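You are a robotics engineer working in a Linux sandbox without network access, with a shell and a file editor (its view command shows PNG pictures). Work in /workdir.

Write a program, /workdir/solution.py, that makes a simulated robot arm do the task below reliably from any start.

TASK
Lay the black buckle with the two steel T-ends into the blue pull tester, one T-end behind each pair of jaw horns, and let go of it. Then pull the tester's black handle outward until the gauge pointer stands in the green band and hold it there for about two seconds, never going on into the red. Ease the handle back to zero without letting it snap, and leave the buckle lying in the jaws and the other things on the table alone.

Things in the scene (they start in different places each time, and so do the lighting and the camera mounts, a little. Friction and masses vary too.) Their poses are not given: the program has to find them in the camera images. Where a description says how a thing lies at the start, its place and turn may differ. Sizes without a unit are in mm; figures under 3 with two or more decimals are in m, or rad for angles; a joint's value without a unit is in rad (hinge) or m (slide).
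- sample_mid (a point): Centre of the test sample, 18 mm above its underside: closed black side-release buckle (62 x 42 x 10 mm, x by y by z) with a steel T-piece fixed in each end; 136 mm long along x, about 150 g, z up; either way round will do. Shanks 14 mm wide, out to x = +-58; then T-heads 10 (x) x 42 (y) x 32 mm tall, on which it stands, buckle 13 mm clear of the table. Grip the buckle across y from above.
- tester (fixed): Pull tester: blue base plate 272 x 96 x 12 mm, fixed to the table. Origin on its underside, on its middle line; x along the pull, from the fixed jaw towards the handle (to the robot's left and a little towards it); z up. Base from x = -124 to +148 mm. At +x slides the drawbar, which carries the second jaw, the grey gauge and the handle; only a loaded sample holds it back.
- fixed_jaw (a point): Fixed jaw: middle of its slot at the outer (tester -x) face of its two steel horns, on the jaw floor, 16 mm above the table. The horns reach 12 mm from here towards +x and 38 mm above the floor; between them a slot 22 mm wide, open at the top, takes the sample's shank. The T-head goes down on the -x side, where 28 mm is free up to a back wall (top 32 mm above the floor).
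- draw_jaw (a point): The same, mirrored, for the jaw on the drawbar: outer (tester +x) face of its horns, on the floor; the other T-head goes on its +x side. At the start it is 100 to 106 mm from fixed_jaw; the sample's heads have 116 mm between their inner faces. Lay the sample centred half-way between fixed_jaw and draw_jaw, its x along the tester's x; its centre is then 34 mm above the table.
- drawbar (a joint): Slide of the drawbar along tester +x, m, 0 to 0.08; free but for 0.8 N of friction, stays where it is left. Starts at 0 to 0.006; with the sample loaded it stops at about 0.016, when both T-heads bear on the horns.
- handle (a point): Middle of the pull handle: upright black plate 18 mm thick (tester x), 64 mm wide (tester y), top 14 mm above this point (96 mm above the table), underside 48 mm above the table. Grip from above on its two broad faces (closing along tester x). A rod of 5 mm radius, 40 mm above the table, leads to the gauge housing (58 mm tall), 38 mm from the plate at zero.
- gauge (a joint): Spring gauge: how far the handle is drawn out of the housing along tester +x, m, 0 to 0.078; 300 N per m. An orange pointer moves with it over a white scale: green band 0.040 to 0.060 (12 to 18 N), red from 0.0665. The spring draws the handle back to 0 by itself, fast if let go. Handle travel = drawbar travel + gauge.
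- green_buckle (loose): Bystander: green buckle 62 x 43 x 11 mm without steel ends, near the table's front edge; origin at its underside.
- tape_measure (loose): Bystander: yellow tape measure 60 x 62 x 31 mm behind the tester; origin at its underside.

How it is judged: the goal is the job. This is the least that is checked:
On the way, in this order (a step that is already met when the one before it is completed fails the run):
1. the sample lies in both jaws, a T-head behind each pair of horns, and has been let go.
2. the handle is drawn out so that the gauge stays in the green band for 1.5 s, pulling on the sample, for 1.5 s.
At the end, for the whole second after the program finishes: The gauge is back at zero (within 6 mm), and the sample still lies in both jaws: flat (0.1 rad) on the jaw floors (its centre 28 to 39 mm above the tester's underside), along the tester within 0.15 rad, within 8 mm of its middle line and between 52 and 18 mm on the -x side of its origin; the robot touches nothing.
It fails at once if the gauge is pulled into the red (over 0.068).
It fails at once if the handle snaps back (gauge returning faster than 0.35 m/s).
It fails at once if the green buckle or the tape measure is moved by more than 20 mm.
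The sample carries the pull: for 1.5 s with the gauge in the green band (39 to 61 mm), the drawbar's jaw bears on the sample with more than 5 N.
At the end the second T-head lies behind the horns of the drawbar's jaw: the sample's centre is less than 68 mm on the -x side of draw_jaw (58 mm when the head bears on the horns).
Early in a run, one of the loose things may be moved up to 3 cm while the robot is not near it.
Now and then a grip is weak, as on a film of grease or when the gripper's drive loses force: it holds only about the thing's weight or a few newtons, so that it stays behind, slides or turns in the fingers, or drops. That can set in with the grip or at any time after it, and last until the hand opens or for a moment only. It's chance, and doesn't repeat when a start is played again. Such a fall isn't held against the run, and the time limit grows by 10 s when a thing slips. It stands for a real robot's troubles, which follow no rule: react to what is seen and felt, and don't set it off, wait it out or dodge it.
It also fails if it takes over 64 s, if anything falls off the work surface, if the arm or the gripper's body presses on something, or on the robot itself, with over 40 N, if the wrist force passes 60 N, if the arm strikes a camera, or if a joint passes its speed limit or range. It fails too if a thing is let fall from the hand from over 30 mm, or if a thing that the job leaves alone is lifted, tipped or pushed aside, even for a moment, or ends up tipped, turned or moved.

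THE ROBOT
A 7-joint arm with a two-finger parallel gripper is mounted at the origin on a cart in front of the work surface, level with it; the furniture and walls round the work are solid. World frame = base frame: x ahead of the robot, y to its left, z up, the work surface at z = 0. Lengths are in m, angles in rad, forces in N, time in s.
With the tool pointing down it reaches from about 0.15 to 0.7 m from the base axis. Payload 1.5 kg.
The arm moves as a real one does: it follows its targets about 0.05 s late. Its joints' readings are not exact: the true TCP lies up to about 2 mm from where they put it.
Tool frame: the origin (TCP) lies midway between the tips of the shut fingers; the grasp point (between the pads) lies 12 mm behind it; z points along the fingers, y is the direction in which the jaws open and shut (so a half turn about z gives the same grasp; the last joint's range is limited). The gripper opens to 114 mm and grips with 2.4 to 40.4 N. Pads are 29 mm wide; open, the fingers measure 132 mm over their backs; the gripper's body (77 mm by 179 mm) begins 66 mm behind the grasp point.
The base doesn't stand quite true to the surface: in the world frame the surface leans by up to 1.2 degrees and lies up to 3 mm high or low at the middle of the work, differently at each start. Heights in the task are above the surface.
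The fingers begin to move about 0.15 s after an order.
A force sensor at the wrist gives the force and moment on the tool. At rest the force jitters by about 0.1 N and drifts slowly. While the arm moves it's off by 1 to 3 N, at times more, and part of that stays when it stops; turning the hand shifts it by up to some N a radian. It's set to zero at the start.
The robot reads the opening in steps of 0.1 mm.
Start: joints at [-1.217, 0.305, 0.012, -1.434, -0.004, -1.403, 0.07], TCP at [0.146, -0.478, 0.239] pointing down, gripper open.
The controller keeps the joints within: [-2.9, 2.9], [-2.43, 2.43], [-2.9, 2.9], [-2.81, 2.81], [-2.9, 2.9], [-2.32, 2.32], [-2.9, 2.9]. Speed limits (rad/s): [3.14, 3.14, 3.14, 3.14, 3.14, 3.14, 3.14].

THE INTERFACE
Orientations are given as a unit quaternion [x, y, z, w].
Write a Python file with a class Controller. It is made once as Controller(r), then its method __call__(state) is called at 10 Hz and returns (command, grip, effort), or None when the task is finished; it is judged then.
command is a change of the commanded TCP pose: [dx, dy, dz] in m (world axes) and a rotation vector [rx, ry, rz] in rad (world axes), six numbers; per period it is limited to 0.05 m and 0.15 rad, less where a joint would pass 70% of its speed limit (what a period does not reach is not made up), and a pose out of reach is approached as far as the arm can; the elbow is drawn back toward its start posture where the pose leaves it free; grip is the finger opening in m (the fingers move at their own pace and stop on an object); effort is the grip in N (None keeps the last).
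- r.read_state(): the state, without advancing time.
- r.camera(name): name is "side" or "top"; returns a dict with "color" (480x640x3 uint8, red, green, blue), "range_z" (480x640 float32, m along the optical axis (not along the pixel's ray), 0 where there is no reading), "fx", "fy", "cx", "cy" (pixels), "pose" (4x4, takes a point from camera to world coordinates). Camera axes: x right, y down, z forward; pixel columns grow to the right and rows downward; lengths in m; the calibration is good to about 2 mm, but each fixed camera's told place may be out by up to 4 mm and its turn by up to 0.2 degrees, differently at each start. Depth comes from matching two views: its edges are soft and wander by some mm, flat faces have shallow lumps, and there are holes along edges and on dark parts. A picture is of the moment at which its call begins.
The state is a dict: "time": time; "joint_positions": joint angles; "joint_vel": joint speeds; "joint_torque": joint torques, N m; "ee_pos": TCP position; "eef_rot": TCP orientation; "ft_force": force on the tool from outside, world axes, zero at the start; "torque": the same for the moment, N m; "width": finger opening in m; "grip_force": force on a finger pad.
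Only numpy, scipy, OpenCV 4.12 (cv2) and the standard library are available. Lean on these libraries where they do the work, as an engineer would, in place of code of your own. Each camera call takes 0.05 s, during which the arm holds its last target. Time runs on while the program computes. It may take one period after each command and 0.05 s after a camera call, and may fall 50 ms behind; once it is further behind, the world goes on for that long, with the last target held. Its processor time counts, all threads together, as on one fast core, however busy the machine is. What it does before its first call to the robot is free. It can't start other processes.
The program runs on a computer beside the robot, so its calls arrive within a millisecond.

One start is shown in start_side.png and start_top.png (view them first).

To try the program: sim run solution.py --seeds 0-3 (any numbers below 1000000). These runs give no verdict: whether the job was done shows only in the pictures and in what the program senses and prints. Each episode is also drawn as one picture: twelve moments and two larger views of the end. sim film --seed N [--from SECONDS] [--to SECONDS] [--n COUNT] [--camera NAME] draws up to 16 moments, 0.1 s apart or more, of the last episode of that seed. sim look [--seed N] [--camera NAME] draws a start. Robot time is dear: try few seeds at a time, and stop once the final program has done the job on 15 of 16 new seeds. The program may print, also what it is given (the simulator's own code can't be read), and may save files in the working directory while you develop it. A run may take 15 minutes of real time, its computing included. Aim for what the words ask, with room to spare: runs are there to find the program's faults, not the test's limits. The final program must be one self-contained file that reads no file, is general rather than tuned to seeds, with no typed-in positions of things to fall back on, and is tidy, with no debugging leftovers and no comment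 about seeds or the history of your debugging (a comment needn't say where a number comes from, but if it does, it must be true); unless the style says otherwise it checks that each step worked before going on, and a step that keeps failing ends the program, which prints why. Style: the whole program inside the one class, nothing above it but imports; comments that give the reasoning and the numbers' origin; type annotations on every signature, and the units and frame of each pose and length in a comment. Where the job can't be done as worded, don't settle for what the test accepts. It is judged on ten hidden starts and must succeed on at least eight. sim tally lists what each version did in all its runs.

View /workdir/start_side.png

View /workdir/start_top.png

```bash
cd /workdir; ls -la; sim --help; sim run --help; sim look --help; sim film --help; python3 -V; nproc
```

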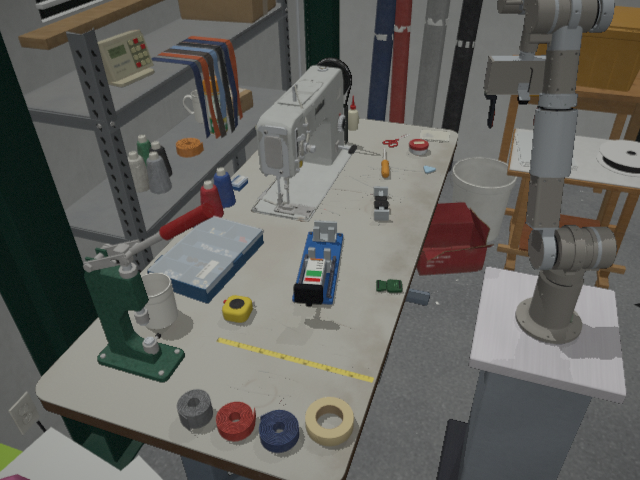

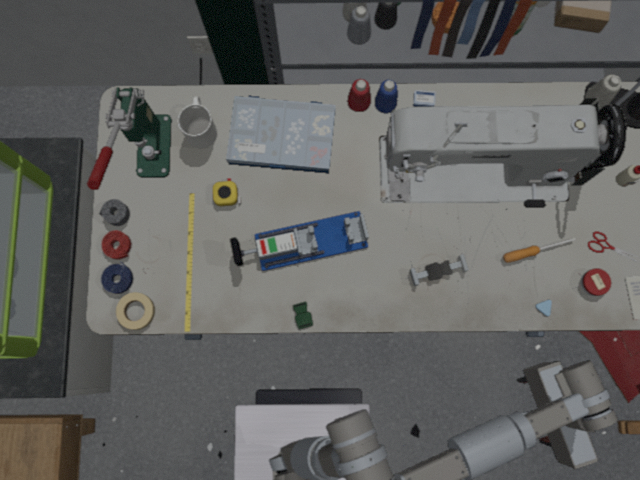

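```text
total 868
drwxr-xr-x  3 agent agent   4096 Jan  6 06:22 .
drwxr-xr-x 23 root  root    4096 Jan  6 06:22 ..
drwxr-xr-x  2 agent agent   4096 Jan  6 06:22 pics
-rw-r--r--  1 agent agent 420917 Jan  1  1970 start_side.png
-rw-r--r--  1 agent agent 453780 Jan  1  1970 start_top.png
usage: sim [-h] {run,look,film,tally} ...

positional arguments:
  {run,look,film,tally}

options:
  -h, --help            show this help message and exit
usage: sim run [-h] [--seeds SEEDS] [--film] program

positional arguments:
  program

options:
  -h, --help     show this help message and exit
  --seeds SEEDS
  --film
usage: sim look [-h] [--seed SEED] [--camera CAMERA]

options:
  -h, --help       show this help message and exit
  --seed SEED
  --camera CAMERA
usage: sim film [-h] [--seed SEED] [--from START] [--to STOP] [--n N]
                [--camera CAMERA]

options:
  -h, --help       show this help message and exit
  --seed SEED
  --from START
  --to STOP
  --n N
  --camera CAMERA
Python 3.13.15
4
```

```bash
cd /workdir; mkdir -p dev; cat > dev/cap.py <<'E'
import numpy as np, pickle, time, os
class Controller:
    def __init__(s,r): s.r=r
    def __call__(s,st):
        d={'st':st,'top':[s.r.camera('top') for _ in range(4)],'side':[s.r.camera('side') for _ in range(4)]}
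        n=0
        while os.path.exists(f'/workdir/dev/cap{n}.pkl'): n+=1
        pickle.dump(d,open(f'/workdir/dev/cap{n}.pkl','wb'))
        print(n,st)
        for c in('top','side'): print({k:v for k,v in d[c][0].items() if k not in('color','range_z')})
        return None
E
sim run dev/cap.py --seeds 0-5; ls dev pics
```

```text
seed 0: ran (1.7 s)
  peaks (forces smoothed over 0.04 s; joint_speed as a share of its limit): {'wrist_N': 0.19, 'joint_speed': 0.0}
  printed:
    2 {'time': 0.0, 'joint_positions': array([-1.21521724e+00,  3.04913590e-01,  1.45621480e-02, -1.43872155e+00,
            1.13208462e-03, -1.40285150e+00,  6.80036296e-02]), 'joint_vel': array([ 6.69898975e-03, -9.86511261e-04, -1.28951120e-03,  6.74124856e-05,
           -2.93362018e-03, -1.20172446e-03,  1.94572568e-04]), 'joint_torque': array([-1.70266239e-01, -1.97776202e+01, -5.20655118e-01,  8.30494970e+00,
           -4.23967306e-01,  6.21175970e-03,  2.50196823e-02]), 'ee_pos': array([ 0.1487007 , -0.47545595,  0.23648579]), 'eef_rot': array([ 8.05211097e-01, -5.92976936e-01, -5.79054912e-04, -3.62033695e-03]), 'ft_force': array([0., 0., 0.]), 'torque': array([-0.00402182, -0.00260146, -0.00604945]), 'grip_force': 0.0, 'width': 0.11424}
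    {'fx': 657.3950096004033, 'fy': 657.3950096004033, 'cx': 322.946015167895, 'cy': 233.61048679174397, 'pose': array([[ 0.00400032, -0.98218394,  0.18787952,  0.24506426],
           [-0.99995351, -0.00228043,  0.00936945, -0.03444447],
           [-0.00877408, -0.18790827, -0.98214739,  1.61797099],
           [ 0.        ,  0.        ,  0.        ,  1.        ]])}
    {'fx': 547.8694033423136, 'fy': 547.8694033423136, 'cx': 323.67343752951757, 'cy': 238.26923900106524, 'pose': array([[-0.94971188, -0.17257159,  0.26127836,  0.17285742],
           [-0.31274472,  0.56389305, -0.76433983,  0.96847309],
           [-0.01542971, -0.80761605, -0.58950678,  0.86558926],
           [ 0.        ,  0.        ,  0.        ,  1.        ]])}
seed 1: ran (1.7 s)
  peaks (forces smoothed over 0.04 s; joint_speed as a share of its limit): {'wrist_N': 0.66, 'joint_speed': 0.01}
  printed:
    0 {'time': 0.0, 'joint_positions': array([-1.21963841e+00,  3.04917520e-01,  1.42858080e-02, -1.43393658e+00,
            4.57952829e-04, -1.40186454e+00,  6.66892527e-02]), 'joint_vel': array([-0.00233756, -0.0004299 , -0.0005455 ,  0.00240851, -0.0088444 ,
           -0.00163314, -0.00983449]), 'joint_torque': array([  0.35262942, -19.92729202,  -0.31001744,  10.62673142,
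            -0.33540918,  -0.17819981,   0.02051833]), 'ee_pos': array([ 0.14703036, -0.47821807,  0.23826221]), 'eef_rot': array([ 0.80424422, -0.59429405,  0.00165852, -0.00175226]), 'ft_force': array([0., 0., 0.]), 'torque': array([ 0.00596966, -0.0136583 ,  0.00404095]), 'grip_force': 0.0, 'width': 0.11424}
    {'fx': 657.3950096004033, 'fy': 657.3950096004033, 'cx': 322.946015167895, 'cy': 233.61048679174397, 'pose': array([[-0.01906011, -0.98829036,  0.15138981,  0.27348962],
           [-0.99980763,  0.01813933, -0.00746099, -0.02611182],
           [ 0.00462751, -0.15150289, -0.98844598,  1.61652346],
           [ 0.        ,  0.        ,  0.        ,  1.        ]])}
    {'fx': 547.8694033423136, 'fy': 547.8694033423136, 'cx': 323.67343752951757, 'cy': 238.26923900106524, 'pose': array([[-0.95496361, -0.18487628,  0.2320889 ,  0.20461168],
           [-0.29656836,  0.5694466 , -0.76666667,  0.98420629],
           [ 0.00957625, -0.800969  , -0.59862924,  0.87878193],
           [ 0.        ,  0.        ,  0.        ,  1.        ]])}
seed 2: ran (1.7 s)
  peaks (forces smoothed over 0.04 s; joint_speed as a share of its limit): {'wrist_N': 0.19, 'joint_speed': 0.0}
  printed:
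    3 {'time': 0.0, 'joint_positions': array([-1.21516736e+00,  3.04904887e-01,  1.44843470e-02, -1.43392253e+00,
            1.08223456e-03, -1.40477509e+00,  6.83614023e-02]), 'joint_vel': array([ 0.00072973,  0.00012412,  0.0012067 ,  0.00053136,  0.00357439,
           -0.00190148,  0.00177388]), 'joint_torque': array([-1.80533646e-01, -1.97186522e+01, -5.58434333e-01,  1.06004404e+01,
           -3.93092155e-01, -1.11840047e-01,  6.22743899e-04]), 'ee_pos': array([ 0.14910759, -0.47660215,  0.2382488 ]), 'eef_rot': array([ 8.05101564e-01, -5.93129968e-01,  6.17693022e-04, -2.81603046e-03]), 'ft_force': array([0., 0., 0.]), 'torque': array([ 0.00150344,  0.00784353, -0.00427188]), 'grip_force': 0.0, 'width': 0.11424}
    {'fx': 657.3950096004033, 'fy': 657.3950096004033, 'cx': 322.946015167895, 'cy': 233.61048679174397, 'pose': array([[-0.02862528, -0.98191358,  0.18715317,  0.22550651],
           [-0.99936035,  0.03212764,  0.0157069 , -0.05717774],
           [-0.02143561, -0.18658385, -0.98220516,  1.63702474],
           [ 0.        ,  0.        ,  0.        ,  1.        ]])}
    {'fx': 547.8694033423136, 'fy': 547.8694033423136, 'cx': 323.67343752951757, 'cy': 238.26923900106524, 'pose': array([[-0.94862984, -0.16977258,  0.26698069,  0.19153291],
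           [-0.31517999,  0.58075879, -0.75058697,  0.9648154 ],
           [-0.02762229, -0.79617617, -0.60443405,  0.88142954],
           [ 0.        ,  0.        ,  0.        ,  1.        ]])}
seed 3: ran (1.7 s)
  peaks (forces smoothed over 0.04 s; joint_speed as a share of its limit): {'wrist_N': 0.69, 'joint_speed': 0.0}
  printed:
    1 {'time': 0.0, 'joint_positions': array([-1.21495599e+00,  3.09340587e-01,  1.45718692e-02, -1.43862324e+00,
            1.04230231e-03, -1.40256803e+00,  6.76009526e-02]), 'joint_vel': array([-0.00055282,  0.00226064, -0.00078946, -0.00255072, -0.00392095,
           -0.00159505, -0.00064278]), 'joint_torque': array([ -0.45911305, -15.38441335,  -0.81137481,   8.25857627,
            -0.37958911,  -0.28820707,   0.02465639]), 'ee_pos': array([ 0.14890097, -0.47568532,  0.23432064]), 'eef_rot': array([ 0.8054058 , -0.59270076, -0.00229154, -0.00469581]), 'ft_force': array([0., 0., 0.]), 'torque': array([-0.00397307, -0.00552328, -0.00844606]), 'grip_force': 0.0, 'width': 0.11424}
    {'fx': 657.3950096004033, 'fy': 657.3950096004033, 'cx': 322.946015167895, 'cy': 233.61048679174397, 'pose': array([[-0.01224052, -0.98109905,  0.19311866,  0.21438709],
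           [-0.99986446,  0.01413594,  0.00843986, -0.0443861 ],
           [-0.01101025, -0.19298918, -0.98113911,  1.62583452],
           [ 0.        ,  0.        ,  0.        ,  1.        ]])}
    {'fx': 547.8694033423136, 'fy': 547.8694033423136, 'cx': 323.67343752951757, 'cy': 238.26923900106524, 'pose': array([[-0.93469171, -0.21451494,  0.28343384,  0.15507715],
           [-0.35544934,  0.55805323, -0.74982155,  0.96863944],
           [ 0.00267675, -0.80159836, -0.59785693,  0.86177144],
           [ 0.        ,  0.        ,  0.        ,  1.        ]])}
seed 4: ran (1.7 s)
  peaks (forces smoothed over 0.04 s; joint_speed as a share of its limit): {'wrist_N': 0.4, 'joint_speed': 0.01}
  printed:
    5 {'time': 0.0, 'joint_positions': array([-1.21912245e+00,  3.04905242e-01,  1.44709013e-02, -1.43392738e+00,
            1.08944427e-03, -1.40286825e+00,  6.79706579e-02]), 'joint_vel': array([-8.18660640e-03, -1.90677706e-03,  1.30417579e-03,  7.11234539e-06,
            2.13647438e-03, -1.07968995e-03,  6.69266142e-03]), 'joint_torque': array([ 2.15525424e-01, -1.99664805e+01, -4.90104524e-01,  1.05770840e+01,
           -3.34757918e-01, -2.32801640e-01, -3.32271816e-03]), 'ee_pos': array([ 0.14743415, -0.47775543,  0.23824632]), 'eef_rot': array([ 0.80403791, -0.59457186,  0.00142575, -0.00230389]), 'ft_force': array([0., 0., 0.]), 'torque': array([ 0.01568785, -0.01126767,  0.01684695]), 'grip_force': 0.0, 'width': 0.11424}
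    {'fx': 657.3950096004033, 'fy': 657.3950096004033, 'cx': 322.946015167895, 'cy': 233.61048679174397, 'pose': array([[-0.03112557, -0.98358088,  0.17776346,  0.2674745 ],
           [-0.99949797,  0.02957597, -0.01136108, -0.02369479],
           [ 0.00591701, -0.17802784, -0.98400766,  1.6158136 ],
           [ 0.        ,  0.        ,  0.        ,  1.        ]])}
    {'fx': 547.8694033423136, 'fy': 547.8694033423136, 'cx': 323.67343752951757, 'cy': 238.26923900106524, 'pose': array([[-0.93865996, -0.22609549,  0.26038109,  0.18950896],
           [-0.34318132,  0.53839977, -0.76964425,  0.98829991],
           [ 0.03382397, -0.81179216, -0.58296605,  0.87847249],
           [ 0.        ,  0.        ,  0.        ,  1.        ]])}
seed 5: ran (1.7 s)
  peaks (forces smoothed over 0.04 s; joint_speed as a share of its limit): {'wrist_N': 0.29, 'joint_speed': 0.01}
  printed:
    4 {'time': 0.0, 'joint_positions': array([-1.21506082e+00,  3.09419579e-01,  1.45721762e-02, -1.43395277e+00,
           -2.62017177e-04, -1.40576188e+00,  6.82203298e-02]), 'joint_vel': array([-1.15552732e-03, -1.58927678e-05, -3.50716493e-04,  9.57296800e-04,
           -1.26329260e-02,  4.35038534e-04, -4.40423457e-03]), 'joint_torque': array([-1.07243090e-01, -1.50789983e+01, -5.08591357e-01,  1.05737841e+01,
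           -3.63348978e-01,  8.26672024e-03,  3.40211279e-02]), 'ee_pos': array([ 0.14874428, -0.47658318,  0.23602983]), 'eef_rot': array([ 0.8052599 , -0.59290642, -0.0020474 , -0.0037784 ]), 'ft_force': array([0., 0., 0.]), 'torque': array([-0.0013258 ,  0.00354876,  0.00568869]), 'grip_force': 0.0, 'width': 0.11424}
    {'fx': 657.3950096004033, 'fy': 657.3950096004033, 'cx': 322.946015167895, 'cy': 233.61048679174397, 'pose': array([[-0.01826184, -0.98097275,  0.19328471,  0.22293565],
           [-0.99968493,  0.0212443 ,  0.01336888, -0.05699872],
           [-0.01722071, -0.19297967, -0.98105163,  1.63820281],
           [ 0.        ,  0.        ,  0.        ,  1.        ]])}
    {'fx': 547.8694033423136, 'fy': 547.8694033423136, 'cx': 323.67343752951757, 'cy': 238.26923900106524, 'pose': array([[-0.9551948 , -0.16506167,  0.24567773,  0.20246428],
           [-0.29515535,  0.59305419, -0.74911284,  0.95834086],
           [-0.02205039, -0.78806178, -0.61520111,  0.87574219],
           [ 0.        ,  0.        ,  0.        ,  1.        ]])}
6 run
dev:
cap.py
cap0.pkl
cap1.pkl
cap2.pkl
cap3.pkl
cap4.pkl
cap5.pkl

pics:
```

```bash
cd /workdir/dev; cat > v.py <<'E'
import pickle,numpy as np,cv2
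def proj(c,p):
    T=np.linalg.inv(c['pose']);q=T[:3,:3]@p+T[:3,3];return q[0]/q[2]*c['fx']+c['cx'],q[1]/q[2]*c['fy']+c['cy']
def pts(c):
    v,u=np.mgrid[:480,:640];z=c['range_z']
    P=np.stack([(u-c['cx'])/c['fx']*z,(v-c['cy'])/c['fy']*z,z],-1)
    return P@c['pose'][:3,:3].T+c['pose'][:3,3]
if __name__=='__main__':
  rows=[]
  for n in range(6):
    d=pickle.load(open(f'cap{n}.pkl','rb'))
    c=d['top'][0]
    rows.append(cv2.resize(c['color'][180:340,200:520,::-1],None,fx=3,fy=3,interpolation=cv2.INTER_CUBIC))
  cv2.imwrite('a.png',np.vstack([np.hstack(rows[i:i+2]) for i in (0,2,4)]))
  d=pickle.load(open(f'cap0.pkl','rb'))
  out=[]
  for nm,sl in(('top',np.s_[190:320,210:500]),('side',np.s_[170:330,270:415])):
    c=d[nm][0];P=pts(c);h=cv2.applyColorMap(np.clip((P[...,2]+.01)/.11*255,0,255).astype(np.uint8),cv2.COLORMAP_TURBO);h[c['range_z']==0]=0
    a=[cv2.resize(x[sl],None,fx=5,fy=5,interpolation=cv2.INTER_NEAREST) for x in(c['color'][...,::-1],h)]
    cv2.imwrite(nm+'.png',np.vstack(a) if nm=='top' else np.hstack(a))
    Z=np.stack([x['range_z'] for x in d[nm]])[(slice(None),)+sl];ok=(Z>0).all(0);print(np.median(Z.std(0)[ok]),np.stack([x['color'] for x in d[nm]]).astype(float).std(0).mean())
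E
python3 v.py
```

View /workdir/dev/a.png

View /workdir/dev/top.png

View /workdir/dev/side.png

```text
0.0034668294 1.3116134831903168
0.0035156216 0.6682315077975121
```

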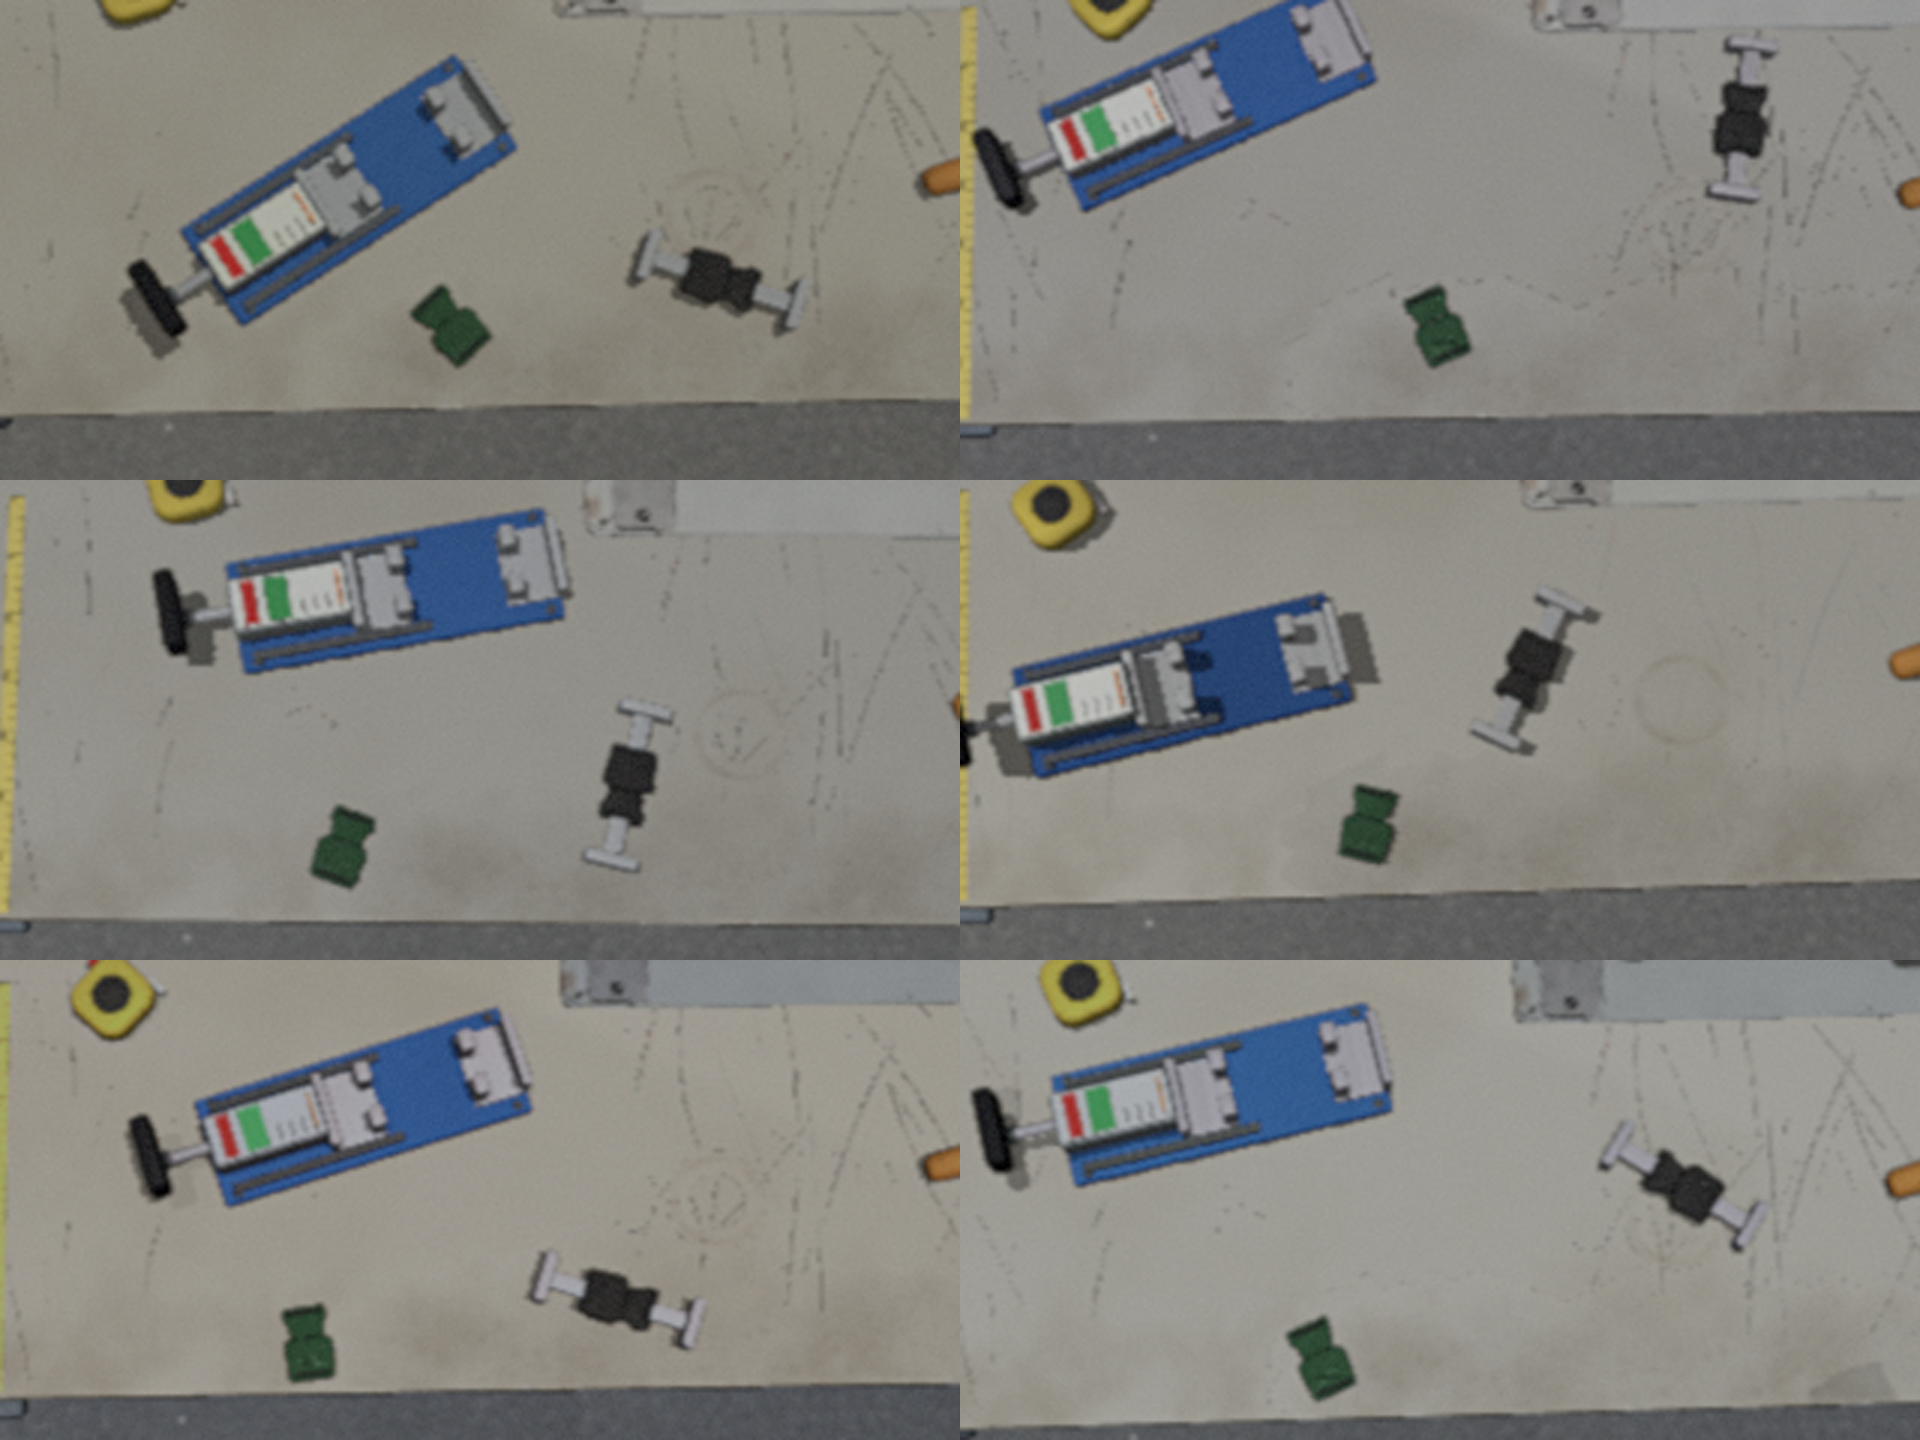

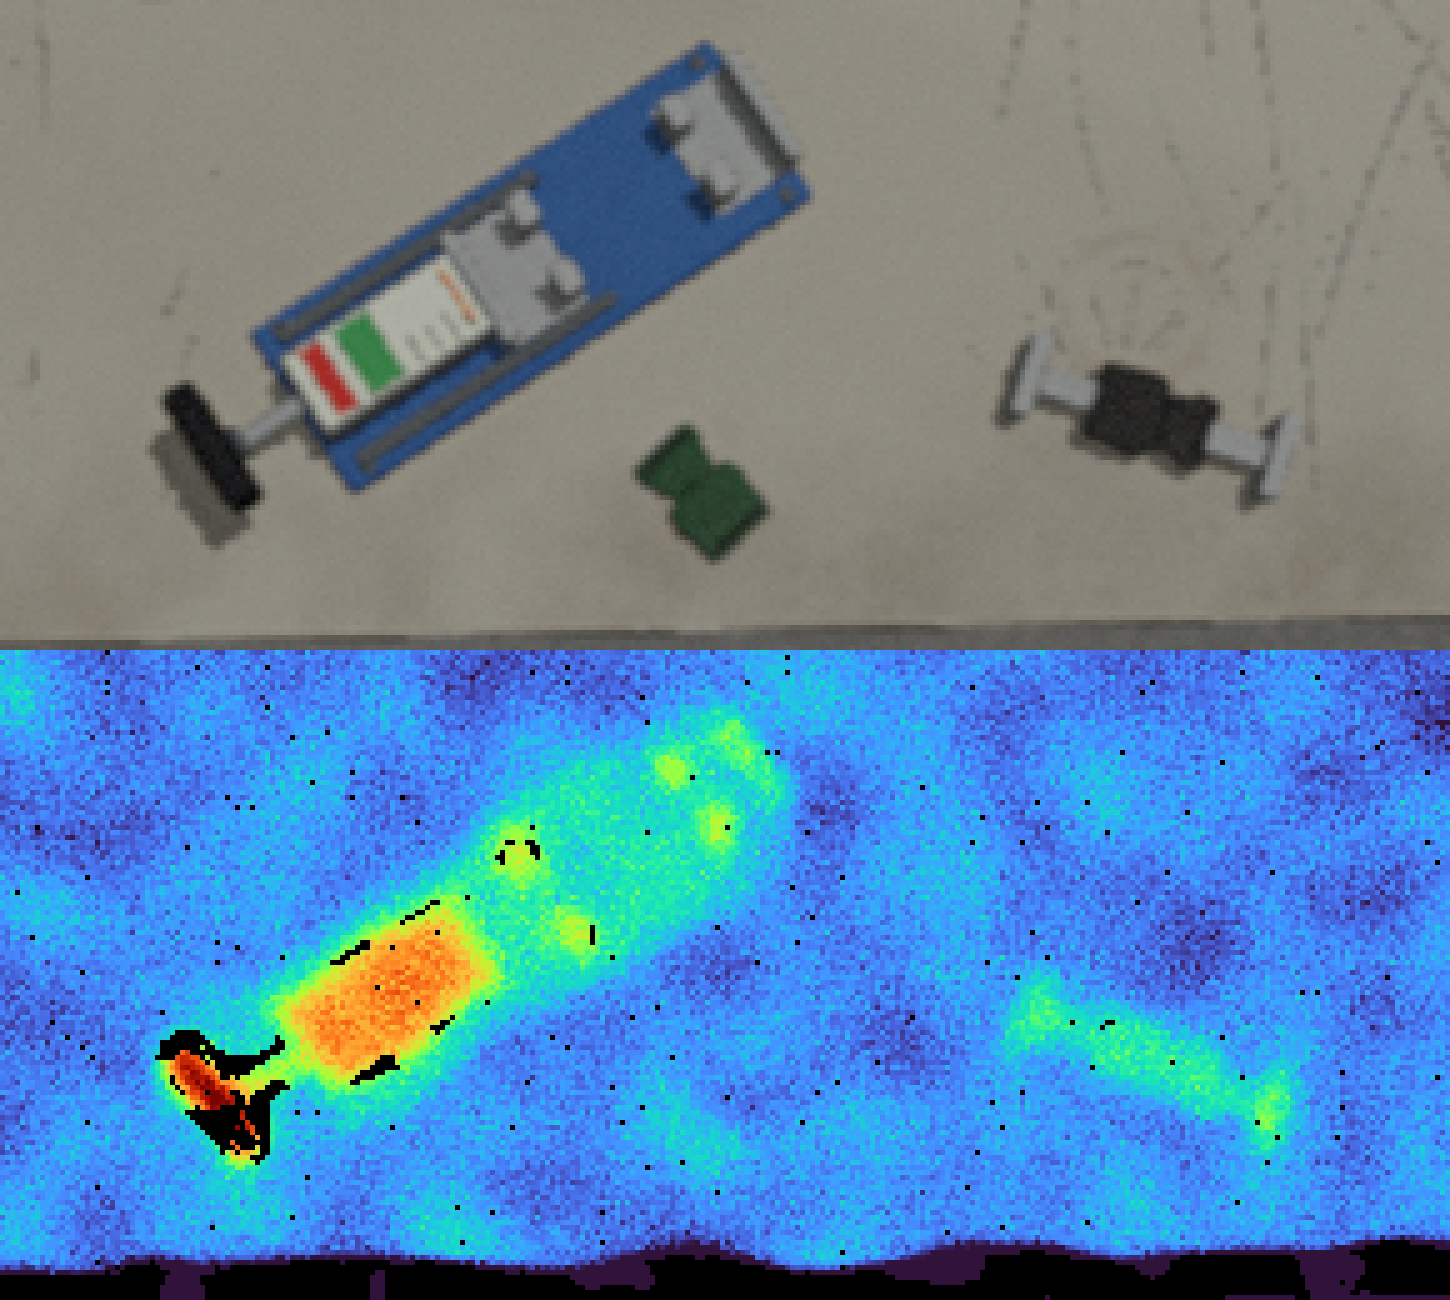

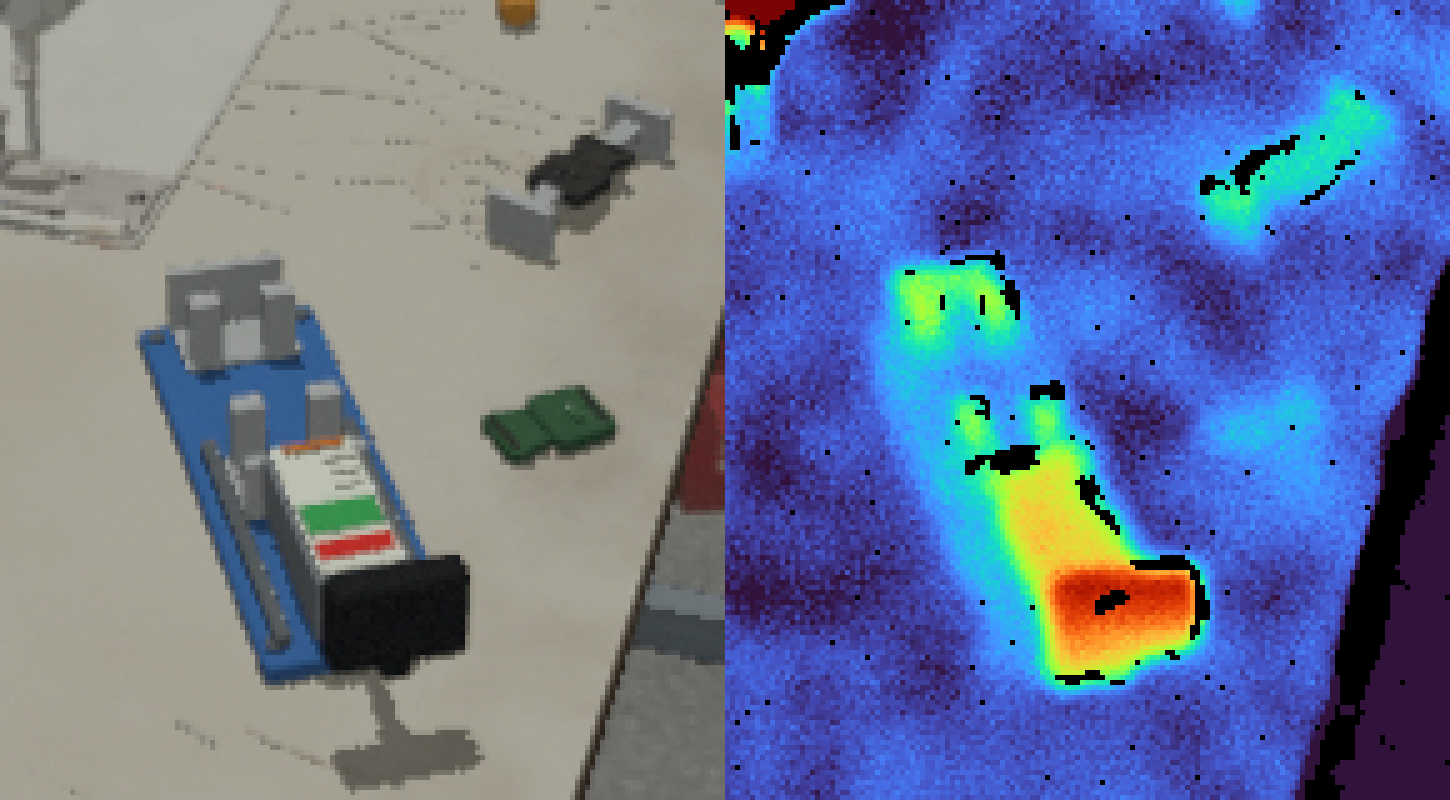

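```bash
cd /workdir/dev; cat > g.py <<'E'
from v import *
def load(n,cam):
    d=pickle.load(open(f'cap{n}.pkl','rb'))[cam];c=dict(d[0])
    c['color']=np.mean([x['color'] for x in d],0).astype(np.float32);return c
def plane(c):
    P=pts(c)[::2,::2].reshape(-1,3);P=P[(P[:,0]>.3)&(P[:,0]<.75)&(abs(P[:,1]+.05)<.55)&(abs(P[:,2])<.03)]
    A=np.c_[P[:,0]-.45,P[:,1],np.ones(len(P))];k=np.ones(len(P),bool)
    for t in(.015,.01,.008,.008,.008):
        w=np.linalg.lstsq(A[k],P[k,2],rcond=None)[0];k=abs(A@w-P[:,2])<t
    return w
def rect(c,w,pose,h,xr,yr,res):
    x,y=np.meshgrid(np.arange(*xr,res),np.arange(yr[1],yr[0],-res));cs,sn=np.cos(pose[2]),np.sin(pose[2])
    X=pose[0]+cs*x-sn*y;Y=pose[1]+sn*x+cs*y;n=np.array([-w[0],-w[1],1])
    P=np.stack([X,Y,w[0]*(X-.45)+w[1]*Y+w[2]],-1)+h*n
    T=np.linalg.inv(c['pose']);q=P@T[:3,:3].T+T[:3,3]
    return cv2.remap(c['color'],(q[...,0]/q[...,2]*c['fx']+c['cx']).astype('f4'),(q[...,1]/q[...,2]*c['fy']+c['cy']).astype('f4'),cv2.INTER_CUBIC)
def tester(c,w):
    im=rect(c,w,(0,0,0),.006,(.28,.7),(-.25,.35),.001)
    b=((im[...,2]-im[...,0])/(im.sum(-1)+10)>.13).astype('u1')
    n,l,s,_=cv2.connectedComponentsWithStats(cv2.morphologyEx(b,cv2.MORPH_CLOSE,np.ones((9,9))));k=1+s[1:,4].argmax()
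    (u,v),(a,bb),t=cv2.minAreaRect(np.argwhere(l==k)[:,::-1].astype('f4'))
    t=-np.radians(t)+(np.pi/2 if a<bb else 0);t%=np.pi
    return np.array([.28+u*.001-.012*np.cos(t),.35-v*.001-.012*np.sin(t),t]),(a,bb)
if __name__=='__main__':
  R=[]
  for n in range(6):
    for cam in('top','side'):
        c=load(n,cam);w=plane(c);p,s=tester(c,w);print(n,cam,(w*1000).round(1),p.round(4),np.round(s))
        if cam=='top':R.append([rect(c,w,p,h,(-.15,.23),(-.06,.06),.00025) for h in(.016,.054,.072)])
  o=np.vstack(R[0][:2]+R[4][1:]).clip(0,255).astype('u1')[...,::-1].copy()
  for x in range(-140,230,20):
      for j in range(4):cv2.line(o,((x+150)*4,j*480),((x+150)*4,j*480+20),(0,0,255));cv2.putText(o,str(x),((x+150)*4,j*480+35),0,.5,(0,0,0))
  cv2.imwrite('a.png',o)
E
python3 g.py
```

View /workdir/dev/a.png

```text
0 top [-16.8   0.4  10.5] [ 0.5031 -0.031   2.1277] [269.  94.]
0 side [-11.6  -2.2   0.8] [ 0.5063 -0.0391  2.1272] [279.  97.]
1 top [26.6  1.7 -1.1] [0.5967 0.0605 1.9825] [270.  95.]
1 side [22.1  2.2  0.4] [0.5969 0.0635 1.9804] [280.  96.]
2 top [ 3.4 10.1 -0. ] [ 0.5995 -0.0517  1.7531] [271.  96.]
2 side [-6.  14.2  0.4] [ 0.5932 -0.046   1.7561] [281.  97.]
3 top [ 7.6 16.7  7.7] [0.5047 0.0826 1.786 ] [271.  94.]
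3 side [ 6.  17.9 -4.6] [0.5077 0.0858 1.7895] [281.  96.]
4 top [ -0.4  17.4 -13.3] [ 0.5646 -0.0405  1.8623] [272.  95.]
4 side [ 1.5 19.1 -2.8] [ 0.5645 -0.0437  1.865 ] [280.  95.]
5 top [-9.4 -0.8 -4.3] [0.5883 0.0354 1.7787] [271.  95.]
5 side [-16.2  -1.1  -4.4] [0.5956 0.0283 1.7846] [280.  97.]
```

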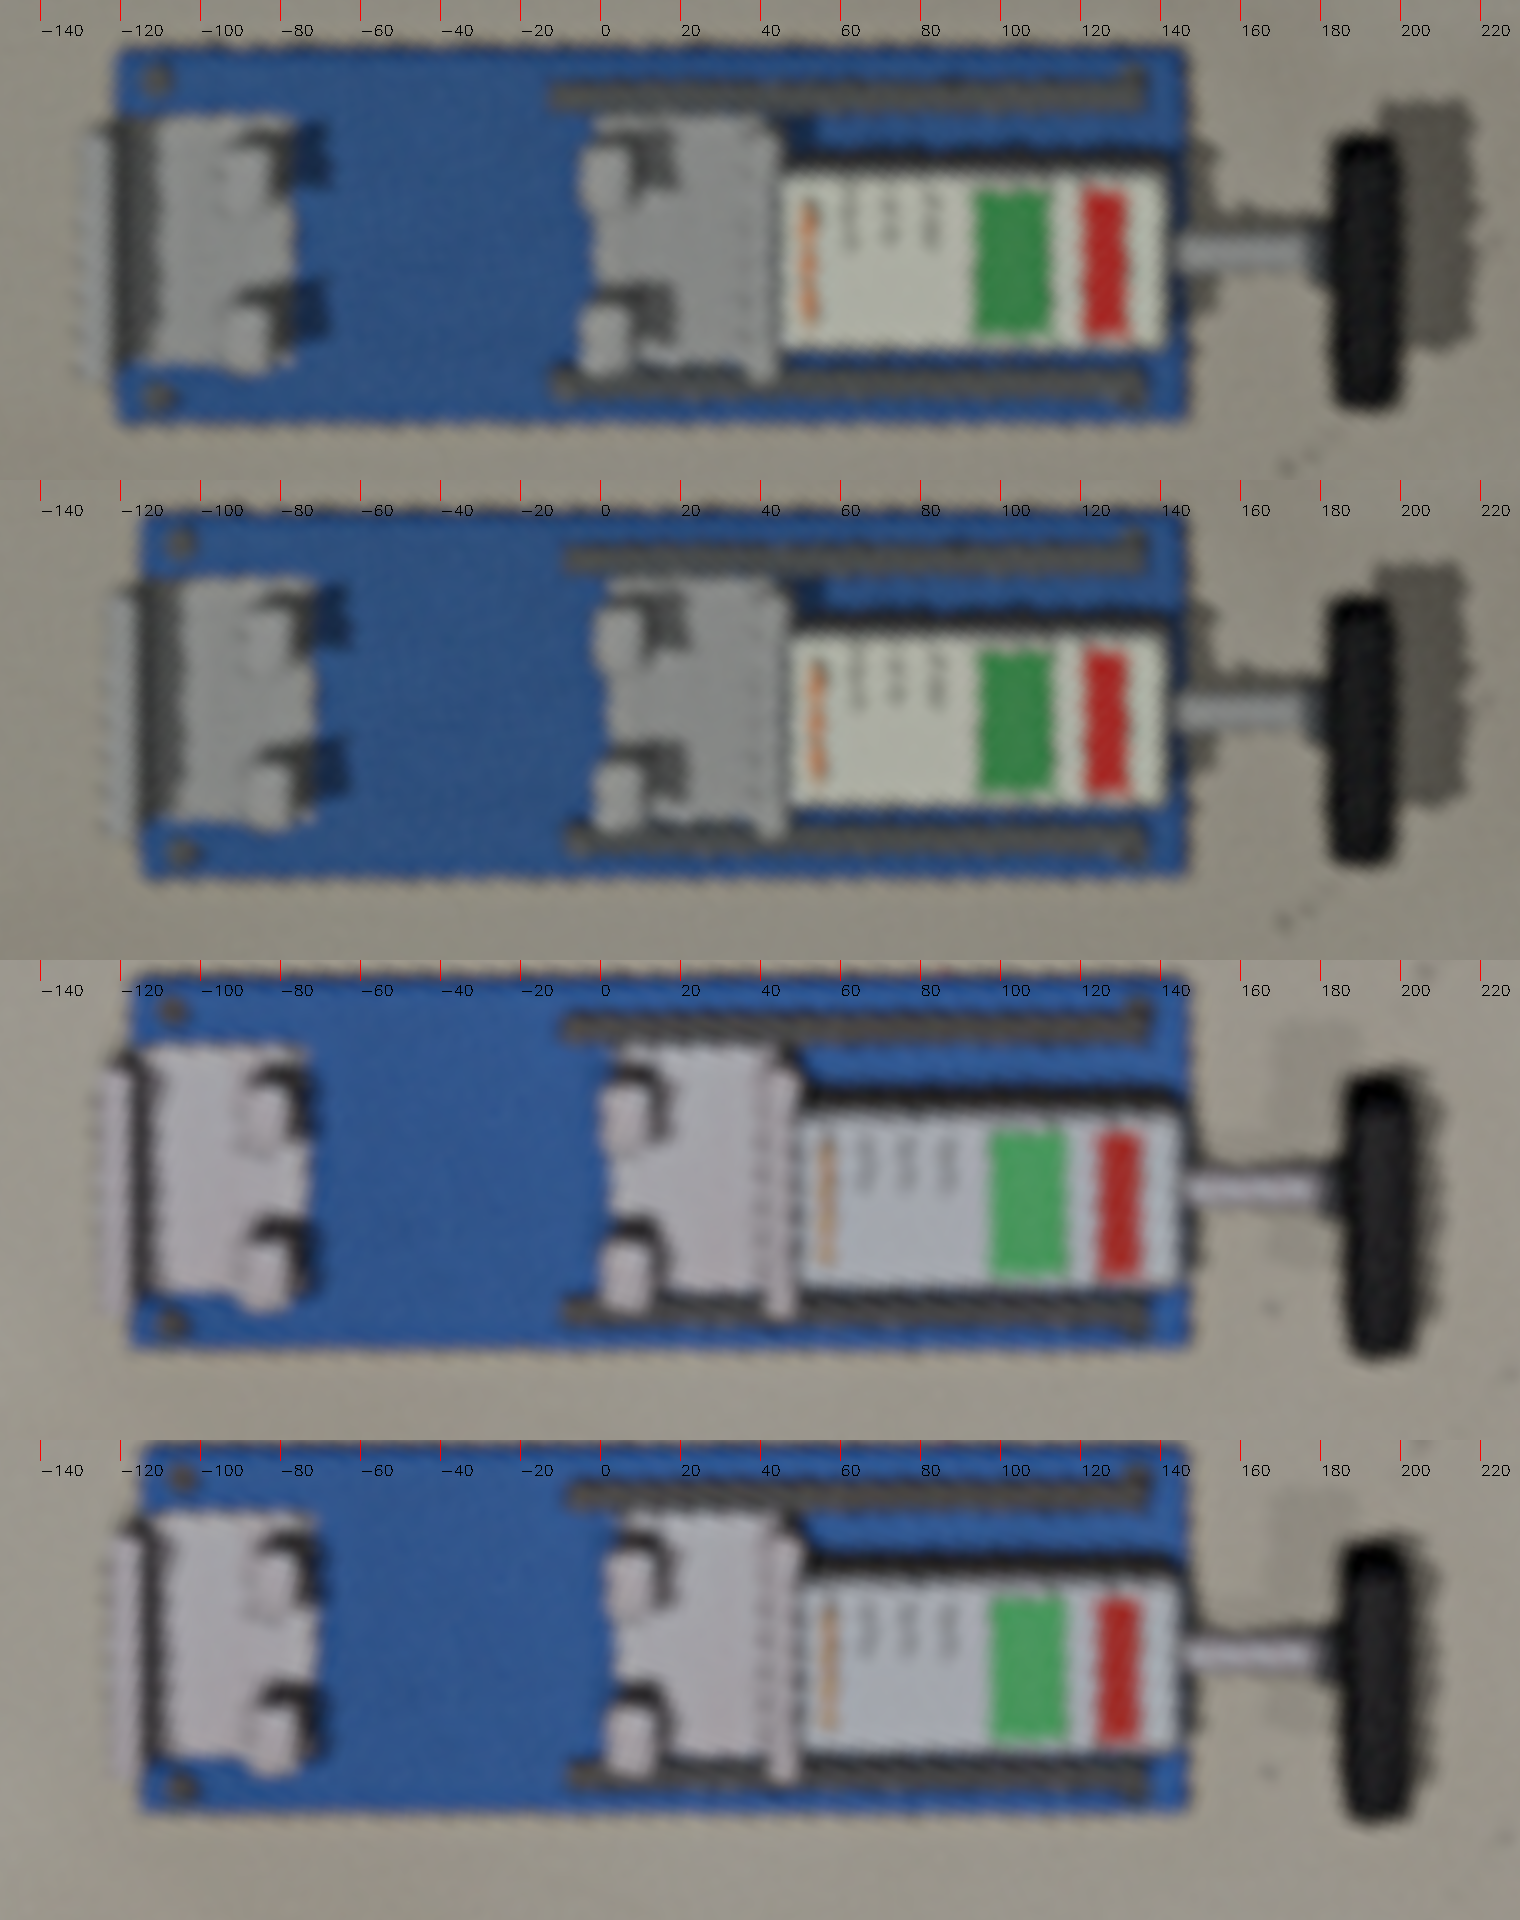

